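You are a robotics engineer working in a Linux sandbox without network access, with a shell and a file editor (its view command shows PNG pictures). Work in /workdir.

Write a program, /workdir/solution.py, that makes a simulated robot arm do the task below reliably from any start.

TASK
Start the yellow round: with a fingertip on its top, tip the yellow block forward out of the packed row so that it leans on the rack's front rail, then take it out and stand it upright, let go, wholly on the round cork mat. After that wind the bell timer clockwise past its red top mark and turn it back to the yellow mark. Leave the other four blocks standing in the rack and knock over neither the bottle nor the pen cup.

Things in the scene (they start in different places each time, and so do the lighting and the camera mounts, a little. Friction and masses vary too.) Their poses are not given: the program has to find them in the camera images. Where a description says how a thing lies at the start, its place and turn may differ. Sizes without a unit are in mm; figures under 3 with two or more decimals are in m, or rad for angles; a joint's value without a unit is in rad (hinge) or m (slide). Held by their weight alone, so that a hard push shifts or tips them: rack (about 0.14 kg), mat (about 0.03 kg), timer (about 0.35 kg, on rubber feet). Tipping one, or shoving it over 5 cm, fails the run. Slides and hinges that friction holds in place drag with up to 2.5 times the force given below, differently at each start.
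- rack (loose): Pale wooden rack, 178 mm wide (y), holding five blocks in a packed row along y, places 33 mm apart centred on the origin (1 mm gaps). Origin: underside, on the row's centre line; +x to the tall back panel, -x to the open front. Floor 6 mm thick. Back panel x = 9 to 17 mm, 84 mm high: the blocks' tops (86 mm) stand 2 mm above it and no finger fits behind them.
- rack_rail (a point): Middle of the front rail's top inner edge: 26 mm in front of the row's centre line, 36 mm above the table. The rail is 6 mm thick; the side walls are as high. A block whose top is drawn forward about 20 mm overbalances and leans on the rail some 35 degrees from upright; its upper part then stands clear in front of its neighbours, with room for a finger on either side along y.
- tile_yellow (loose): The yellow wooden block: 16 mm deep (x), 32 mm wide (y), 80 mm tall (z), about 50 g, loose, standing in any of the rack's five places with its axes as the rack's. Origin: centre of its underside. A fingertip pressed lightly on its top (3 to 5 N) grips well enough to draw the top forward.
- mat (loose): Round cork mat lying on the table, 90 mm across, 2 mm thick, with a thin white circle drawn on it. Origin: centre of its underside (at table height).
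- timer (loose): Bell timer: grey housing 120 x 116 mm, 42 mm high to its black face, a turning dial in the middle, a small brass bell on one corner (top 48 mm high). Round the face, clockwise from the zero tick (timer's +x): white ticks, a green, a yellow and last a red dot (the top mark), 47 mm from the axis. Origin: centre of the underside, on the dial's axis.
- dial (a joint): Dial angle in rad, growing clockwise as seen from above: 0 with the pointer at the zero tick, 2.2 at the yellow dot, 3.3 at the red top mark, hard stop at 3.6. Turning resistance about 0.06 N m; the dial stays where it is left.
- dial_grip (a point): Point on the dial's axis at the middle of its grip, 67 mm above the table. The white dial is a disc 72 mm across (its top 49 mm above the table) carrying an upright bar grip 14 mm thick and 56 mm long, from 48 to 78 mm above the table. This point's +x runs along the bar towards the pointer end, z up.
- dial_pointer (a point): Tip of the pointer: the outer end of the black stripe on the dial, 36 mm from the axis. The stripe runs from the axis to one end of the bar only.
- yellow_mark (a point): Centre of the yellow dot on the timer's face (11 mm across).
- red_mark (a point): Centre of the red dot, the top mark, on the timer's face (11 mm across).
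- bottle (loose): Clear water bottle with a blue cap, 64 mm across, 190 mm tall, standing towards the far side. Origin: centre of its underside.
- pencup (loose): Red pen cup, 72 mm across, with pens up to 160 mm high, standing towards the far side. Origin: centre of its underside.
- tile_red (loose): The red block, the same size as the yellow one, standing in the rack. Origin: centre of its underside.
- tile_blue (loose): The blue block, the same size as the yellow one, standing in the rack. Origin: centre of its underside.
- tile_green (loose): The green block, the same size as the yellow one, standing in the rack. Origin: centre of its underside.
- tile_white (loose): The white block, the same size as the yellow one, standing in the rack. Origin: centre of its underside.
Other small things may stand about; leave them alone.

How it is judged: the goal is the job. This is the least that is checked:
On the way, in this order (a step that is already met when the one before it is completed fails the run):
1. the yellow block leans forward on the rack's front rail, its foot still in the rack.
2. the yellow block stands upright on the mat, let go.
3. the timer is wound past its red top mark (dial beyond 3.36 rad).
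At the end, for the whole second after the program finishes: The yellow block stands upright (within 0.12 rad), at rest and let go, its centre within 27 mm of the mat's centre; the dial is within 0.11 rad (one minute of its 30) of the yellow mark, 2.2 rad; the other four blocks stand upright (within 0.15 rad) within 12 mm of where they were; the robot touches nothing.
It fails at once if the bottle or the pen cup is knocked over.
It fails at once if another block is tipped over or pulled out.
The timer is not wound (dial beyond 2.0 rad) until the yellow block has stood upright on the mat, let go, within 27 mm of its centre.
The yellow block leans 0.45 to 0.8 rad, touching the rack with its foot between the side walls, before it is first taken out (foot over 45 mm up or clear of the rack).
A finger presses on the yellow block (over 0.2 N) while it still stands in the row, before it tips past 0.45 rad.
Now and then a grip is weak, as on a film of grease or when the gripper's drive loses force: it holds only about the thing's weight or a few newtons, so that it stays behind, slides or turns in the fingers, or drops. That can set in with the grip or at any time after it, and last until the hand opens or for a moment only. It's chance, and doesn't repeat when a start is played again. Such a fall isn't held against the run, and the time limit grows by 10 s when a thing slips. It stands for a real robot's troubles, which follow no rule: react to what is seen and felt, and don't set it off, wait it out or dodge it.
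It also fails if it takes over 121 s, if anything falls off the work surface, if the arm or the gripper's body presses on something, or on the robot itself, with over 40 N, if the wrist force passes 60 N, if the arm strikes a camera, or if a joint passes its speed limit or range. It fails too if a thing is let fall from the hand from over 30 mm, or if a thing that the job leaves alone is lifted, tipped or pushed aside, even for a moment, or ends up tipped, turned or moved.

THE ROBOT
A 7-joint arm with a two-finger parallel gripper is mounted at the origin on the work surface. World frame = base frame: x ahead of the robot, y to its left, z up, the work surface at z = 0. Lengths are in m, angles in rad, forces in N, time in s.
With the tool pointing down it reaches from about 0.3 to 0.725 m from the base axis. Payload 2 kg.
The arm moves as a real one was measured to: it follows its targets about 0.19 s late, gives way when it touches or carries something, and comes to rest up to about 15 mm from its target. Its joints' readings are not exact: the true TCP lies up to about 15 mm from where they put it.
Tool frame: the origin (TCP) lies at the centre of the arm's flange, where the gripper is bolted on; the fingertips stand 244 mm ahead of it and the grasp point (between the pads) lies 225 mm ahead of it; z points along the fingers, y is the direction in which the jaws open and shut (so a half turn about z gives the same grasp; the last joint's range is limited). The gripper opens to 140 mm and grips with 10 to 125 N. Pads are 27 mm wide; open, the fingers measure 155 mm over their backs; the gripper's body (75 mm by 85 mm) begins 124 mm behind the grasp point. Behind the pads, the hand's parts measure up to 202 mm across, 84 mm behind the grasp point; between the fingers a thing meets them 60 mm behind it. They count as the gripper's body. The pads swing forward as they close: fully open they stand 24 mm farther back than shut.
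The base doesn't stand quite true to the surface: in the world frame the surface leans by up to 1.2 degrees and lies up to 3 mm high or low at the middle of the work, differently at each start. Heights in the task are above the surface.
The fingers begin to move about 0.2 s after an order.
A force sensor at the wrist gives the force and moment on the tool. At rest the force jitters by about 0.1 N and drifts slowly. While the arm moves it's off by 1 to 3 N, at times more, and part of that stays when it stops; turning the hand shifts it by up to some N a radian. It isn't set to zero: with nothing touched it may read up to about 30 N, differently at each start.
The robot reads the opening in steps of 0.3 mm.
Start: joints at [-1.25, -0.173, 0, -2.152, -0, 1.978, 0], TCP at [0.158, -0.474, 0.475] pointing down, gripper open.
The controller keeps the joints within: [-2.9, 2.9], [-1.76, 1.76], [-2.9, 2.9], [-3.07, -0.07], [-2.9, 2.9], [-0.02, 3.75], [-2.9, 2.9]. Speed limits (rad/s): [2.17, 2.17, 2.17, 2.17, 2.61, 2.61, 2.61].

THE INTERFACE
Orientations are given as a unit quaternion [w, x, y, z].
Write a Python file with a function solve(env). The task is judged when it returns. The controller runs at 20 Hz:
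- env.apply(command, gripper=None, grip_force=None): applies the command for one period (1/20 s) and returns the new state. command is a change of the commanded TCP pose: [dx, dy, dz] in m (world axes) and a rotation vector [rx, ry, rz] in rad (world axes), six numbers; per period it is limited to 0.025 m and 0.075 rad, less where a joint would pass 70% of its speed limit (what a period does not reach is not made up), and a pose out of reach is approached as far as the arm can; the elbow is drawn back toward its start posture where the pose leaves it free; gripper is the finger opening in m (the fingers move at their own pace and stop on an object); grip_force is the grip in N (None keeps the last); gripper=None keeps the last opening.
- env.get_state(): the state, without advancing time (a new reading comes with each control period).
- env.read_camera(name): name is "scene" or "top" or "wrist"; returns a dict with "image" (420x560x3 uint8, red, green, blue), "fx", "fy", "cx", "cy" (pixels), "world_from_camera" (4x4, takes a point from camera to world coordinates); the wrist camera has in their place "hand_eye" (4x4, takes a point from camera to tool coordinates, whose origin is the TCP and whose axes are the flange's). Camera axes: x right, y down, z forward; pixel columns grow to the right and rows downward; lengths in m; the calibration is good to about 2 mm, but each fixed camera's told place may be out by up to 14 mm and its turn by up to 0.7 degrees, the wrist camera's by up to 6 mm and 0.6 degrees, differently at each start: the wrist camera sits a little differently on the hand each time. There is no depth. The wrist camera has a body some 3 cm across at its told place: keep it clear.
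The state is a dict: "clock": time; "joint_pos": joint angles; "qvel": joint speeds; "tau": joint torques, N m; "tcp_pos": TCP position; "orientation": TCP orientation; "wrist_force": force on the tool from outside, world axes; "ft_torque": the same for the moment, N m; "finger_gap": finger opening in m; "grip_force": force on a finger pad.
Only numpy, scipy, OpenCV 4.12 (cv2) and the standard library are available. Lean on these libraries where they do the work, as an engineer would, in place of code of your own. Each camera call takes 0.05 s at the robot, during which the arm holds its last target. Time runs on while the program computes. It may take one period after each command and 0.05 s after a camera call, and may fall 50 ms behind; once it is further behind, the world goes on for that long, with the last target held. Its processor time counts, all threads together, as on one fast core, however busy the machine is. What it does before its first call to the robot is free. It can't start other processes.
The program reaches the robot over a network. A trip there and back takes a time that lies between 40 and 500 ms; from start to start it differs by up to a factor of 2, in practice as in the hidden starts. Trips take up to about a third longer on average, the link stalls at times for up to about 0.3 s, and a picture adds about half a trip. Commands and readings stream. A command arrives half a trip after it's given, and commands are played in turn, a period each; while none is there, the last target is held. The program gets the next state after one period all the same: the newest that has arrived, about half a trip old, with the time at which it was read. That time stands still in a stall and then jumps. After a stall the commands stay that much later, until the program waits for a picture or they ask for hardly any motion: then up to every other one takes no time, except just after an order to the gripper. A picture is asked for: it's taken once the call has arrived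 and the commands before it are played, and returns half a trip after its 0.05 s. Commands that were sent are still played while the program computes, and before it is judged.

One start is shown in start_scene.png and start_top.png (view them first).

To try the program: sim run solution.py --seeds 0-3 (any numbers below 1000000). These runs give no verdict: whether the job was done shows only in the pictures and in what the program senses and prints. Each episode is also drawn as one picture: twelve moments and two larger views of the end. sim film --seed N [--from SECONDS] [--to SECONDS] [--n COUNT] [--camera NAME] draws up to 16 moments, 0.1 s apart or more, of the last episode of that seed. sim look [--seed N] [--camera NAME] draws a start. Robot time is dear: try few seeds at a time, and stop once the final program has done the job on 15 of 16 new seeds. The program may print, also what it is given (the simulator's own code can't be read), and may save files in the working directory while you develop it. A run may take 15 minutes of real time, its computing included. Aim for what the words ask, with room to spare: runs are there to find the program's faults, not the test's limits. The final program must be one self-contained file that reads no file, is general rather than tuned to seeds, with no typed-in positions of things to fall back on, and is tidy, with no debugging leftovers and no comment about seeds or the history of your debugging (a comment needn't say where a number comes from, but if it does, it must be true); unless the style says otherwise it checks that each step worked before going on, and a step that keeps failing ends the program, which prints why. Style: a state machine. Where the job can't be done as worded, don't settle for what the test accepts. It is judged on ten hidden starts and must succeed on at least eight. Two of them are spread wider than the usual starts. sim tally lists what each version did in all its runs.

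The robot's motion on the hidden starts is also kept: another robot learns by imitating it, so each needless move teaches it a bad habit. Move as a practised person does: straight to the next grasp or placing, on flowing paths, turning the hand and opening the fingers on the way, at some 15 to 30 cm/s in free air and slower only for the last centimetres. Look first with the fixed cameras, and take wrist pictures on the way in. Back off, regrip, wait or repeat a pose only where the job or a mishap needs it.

```bash
cd /workdir; ls -la; sim --help; nproc; python3 -c "import numpy,scipy,cv2;print(numpy.__version__,scipy.__version__,cv2.__version__)"
```

View /workdir/start_scene.png

View /workdir/start_top.png

```text
total 656
drwxr-xr-x  3 agent agent   4096 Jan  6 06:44 .
drwxr-xr-x 23 root  root    4096 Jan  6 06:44 ..
drwxr-xr-x  2 agent agent   4096 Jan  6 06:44 pics
-rw-r--r--  1 agent agent 348450 Jan  1  1970 start_scene.png
-rw-r--r--  1 agent agent 303371 Jan  1  1970 start_top.png
usage: sim [-h] {run,look,film,tally} ...

positional arguments:
  {run,look,film,tally}

options:
  -h, --help            show this help message and exit
4
2.3.5 1.16.1 4.12.0
```

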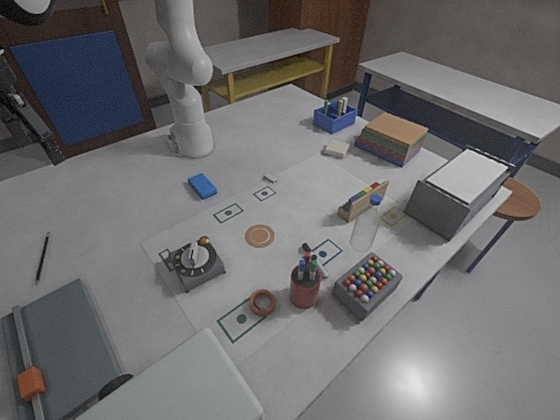

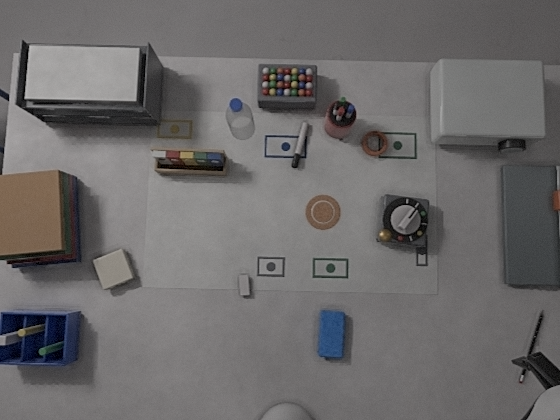

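```bash
cd /workdir; for c in run look film tally; do sim $c --help; done; ls pics; sim tally
```

```bash
cd /workdir; sim look --seed 1 --camera wrist; sim look --seed 1 --camera top;  sim look --seed 2; ls -la pics
```

```text
usage: sim run [-h] [--seeds SEEDS] [--film] program

positional arguments:
  program

options:
  -h, --help     show this help message and exit
  --seeds SEEDS
  --film
usage: sim look [-h] [--seed SEED] [--camera CAMERA]

options:
  -h, --help       show this help message and exit
  --seed SEED
  --camera CAMERA
usage: sim film [-h] [--seed SEED] [--from START] [--to STOP] [--n N]
                [--camera CAMERA]

options:
  -h, --help       show this help message and exit
  --seed SEED
  --from START
  --to STOP
  --n N
  --camera CAMERA
usage: sim tally [-h] [program]

positional arguments:
  program

options:
  -h, --help  show this help message and exit
no runs yet
```

```text
picture: /workdir/pics/look_1.png
picture: /workdir/pics/look_2.png
picture: /workdir/pics/look_3.png
total 916
drwxr-xr-x 2 agent agent   4096 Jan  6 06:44 .
drwxr-xr-x 3 agent agent   4096 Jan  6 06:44 ..
-rw-r--r-- 1 agent agent 258809 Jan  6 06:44 look_1.png
-rw-r--r-- 1 agent agent 303632 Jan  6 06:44 look_2.png
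-rw-r--r-- 1 agent agent 357997 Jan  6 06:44 look_3.png
```

View /workdir/pics/look_1.png

View /workdir/pics/look_2.png

View /workdir/pics/look_3.png

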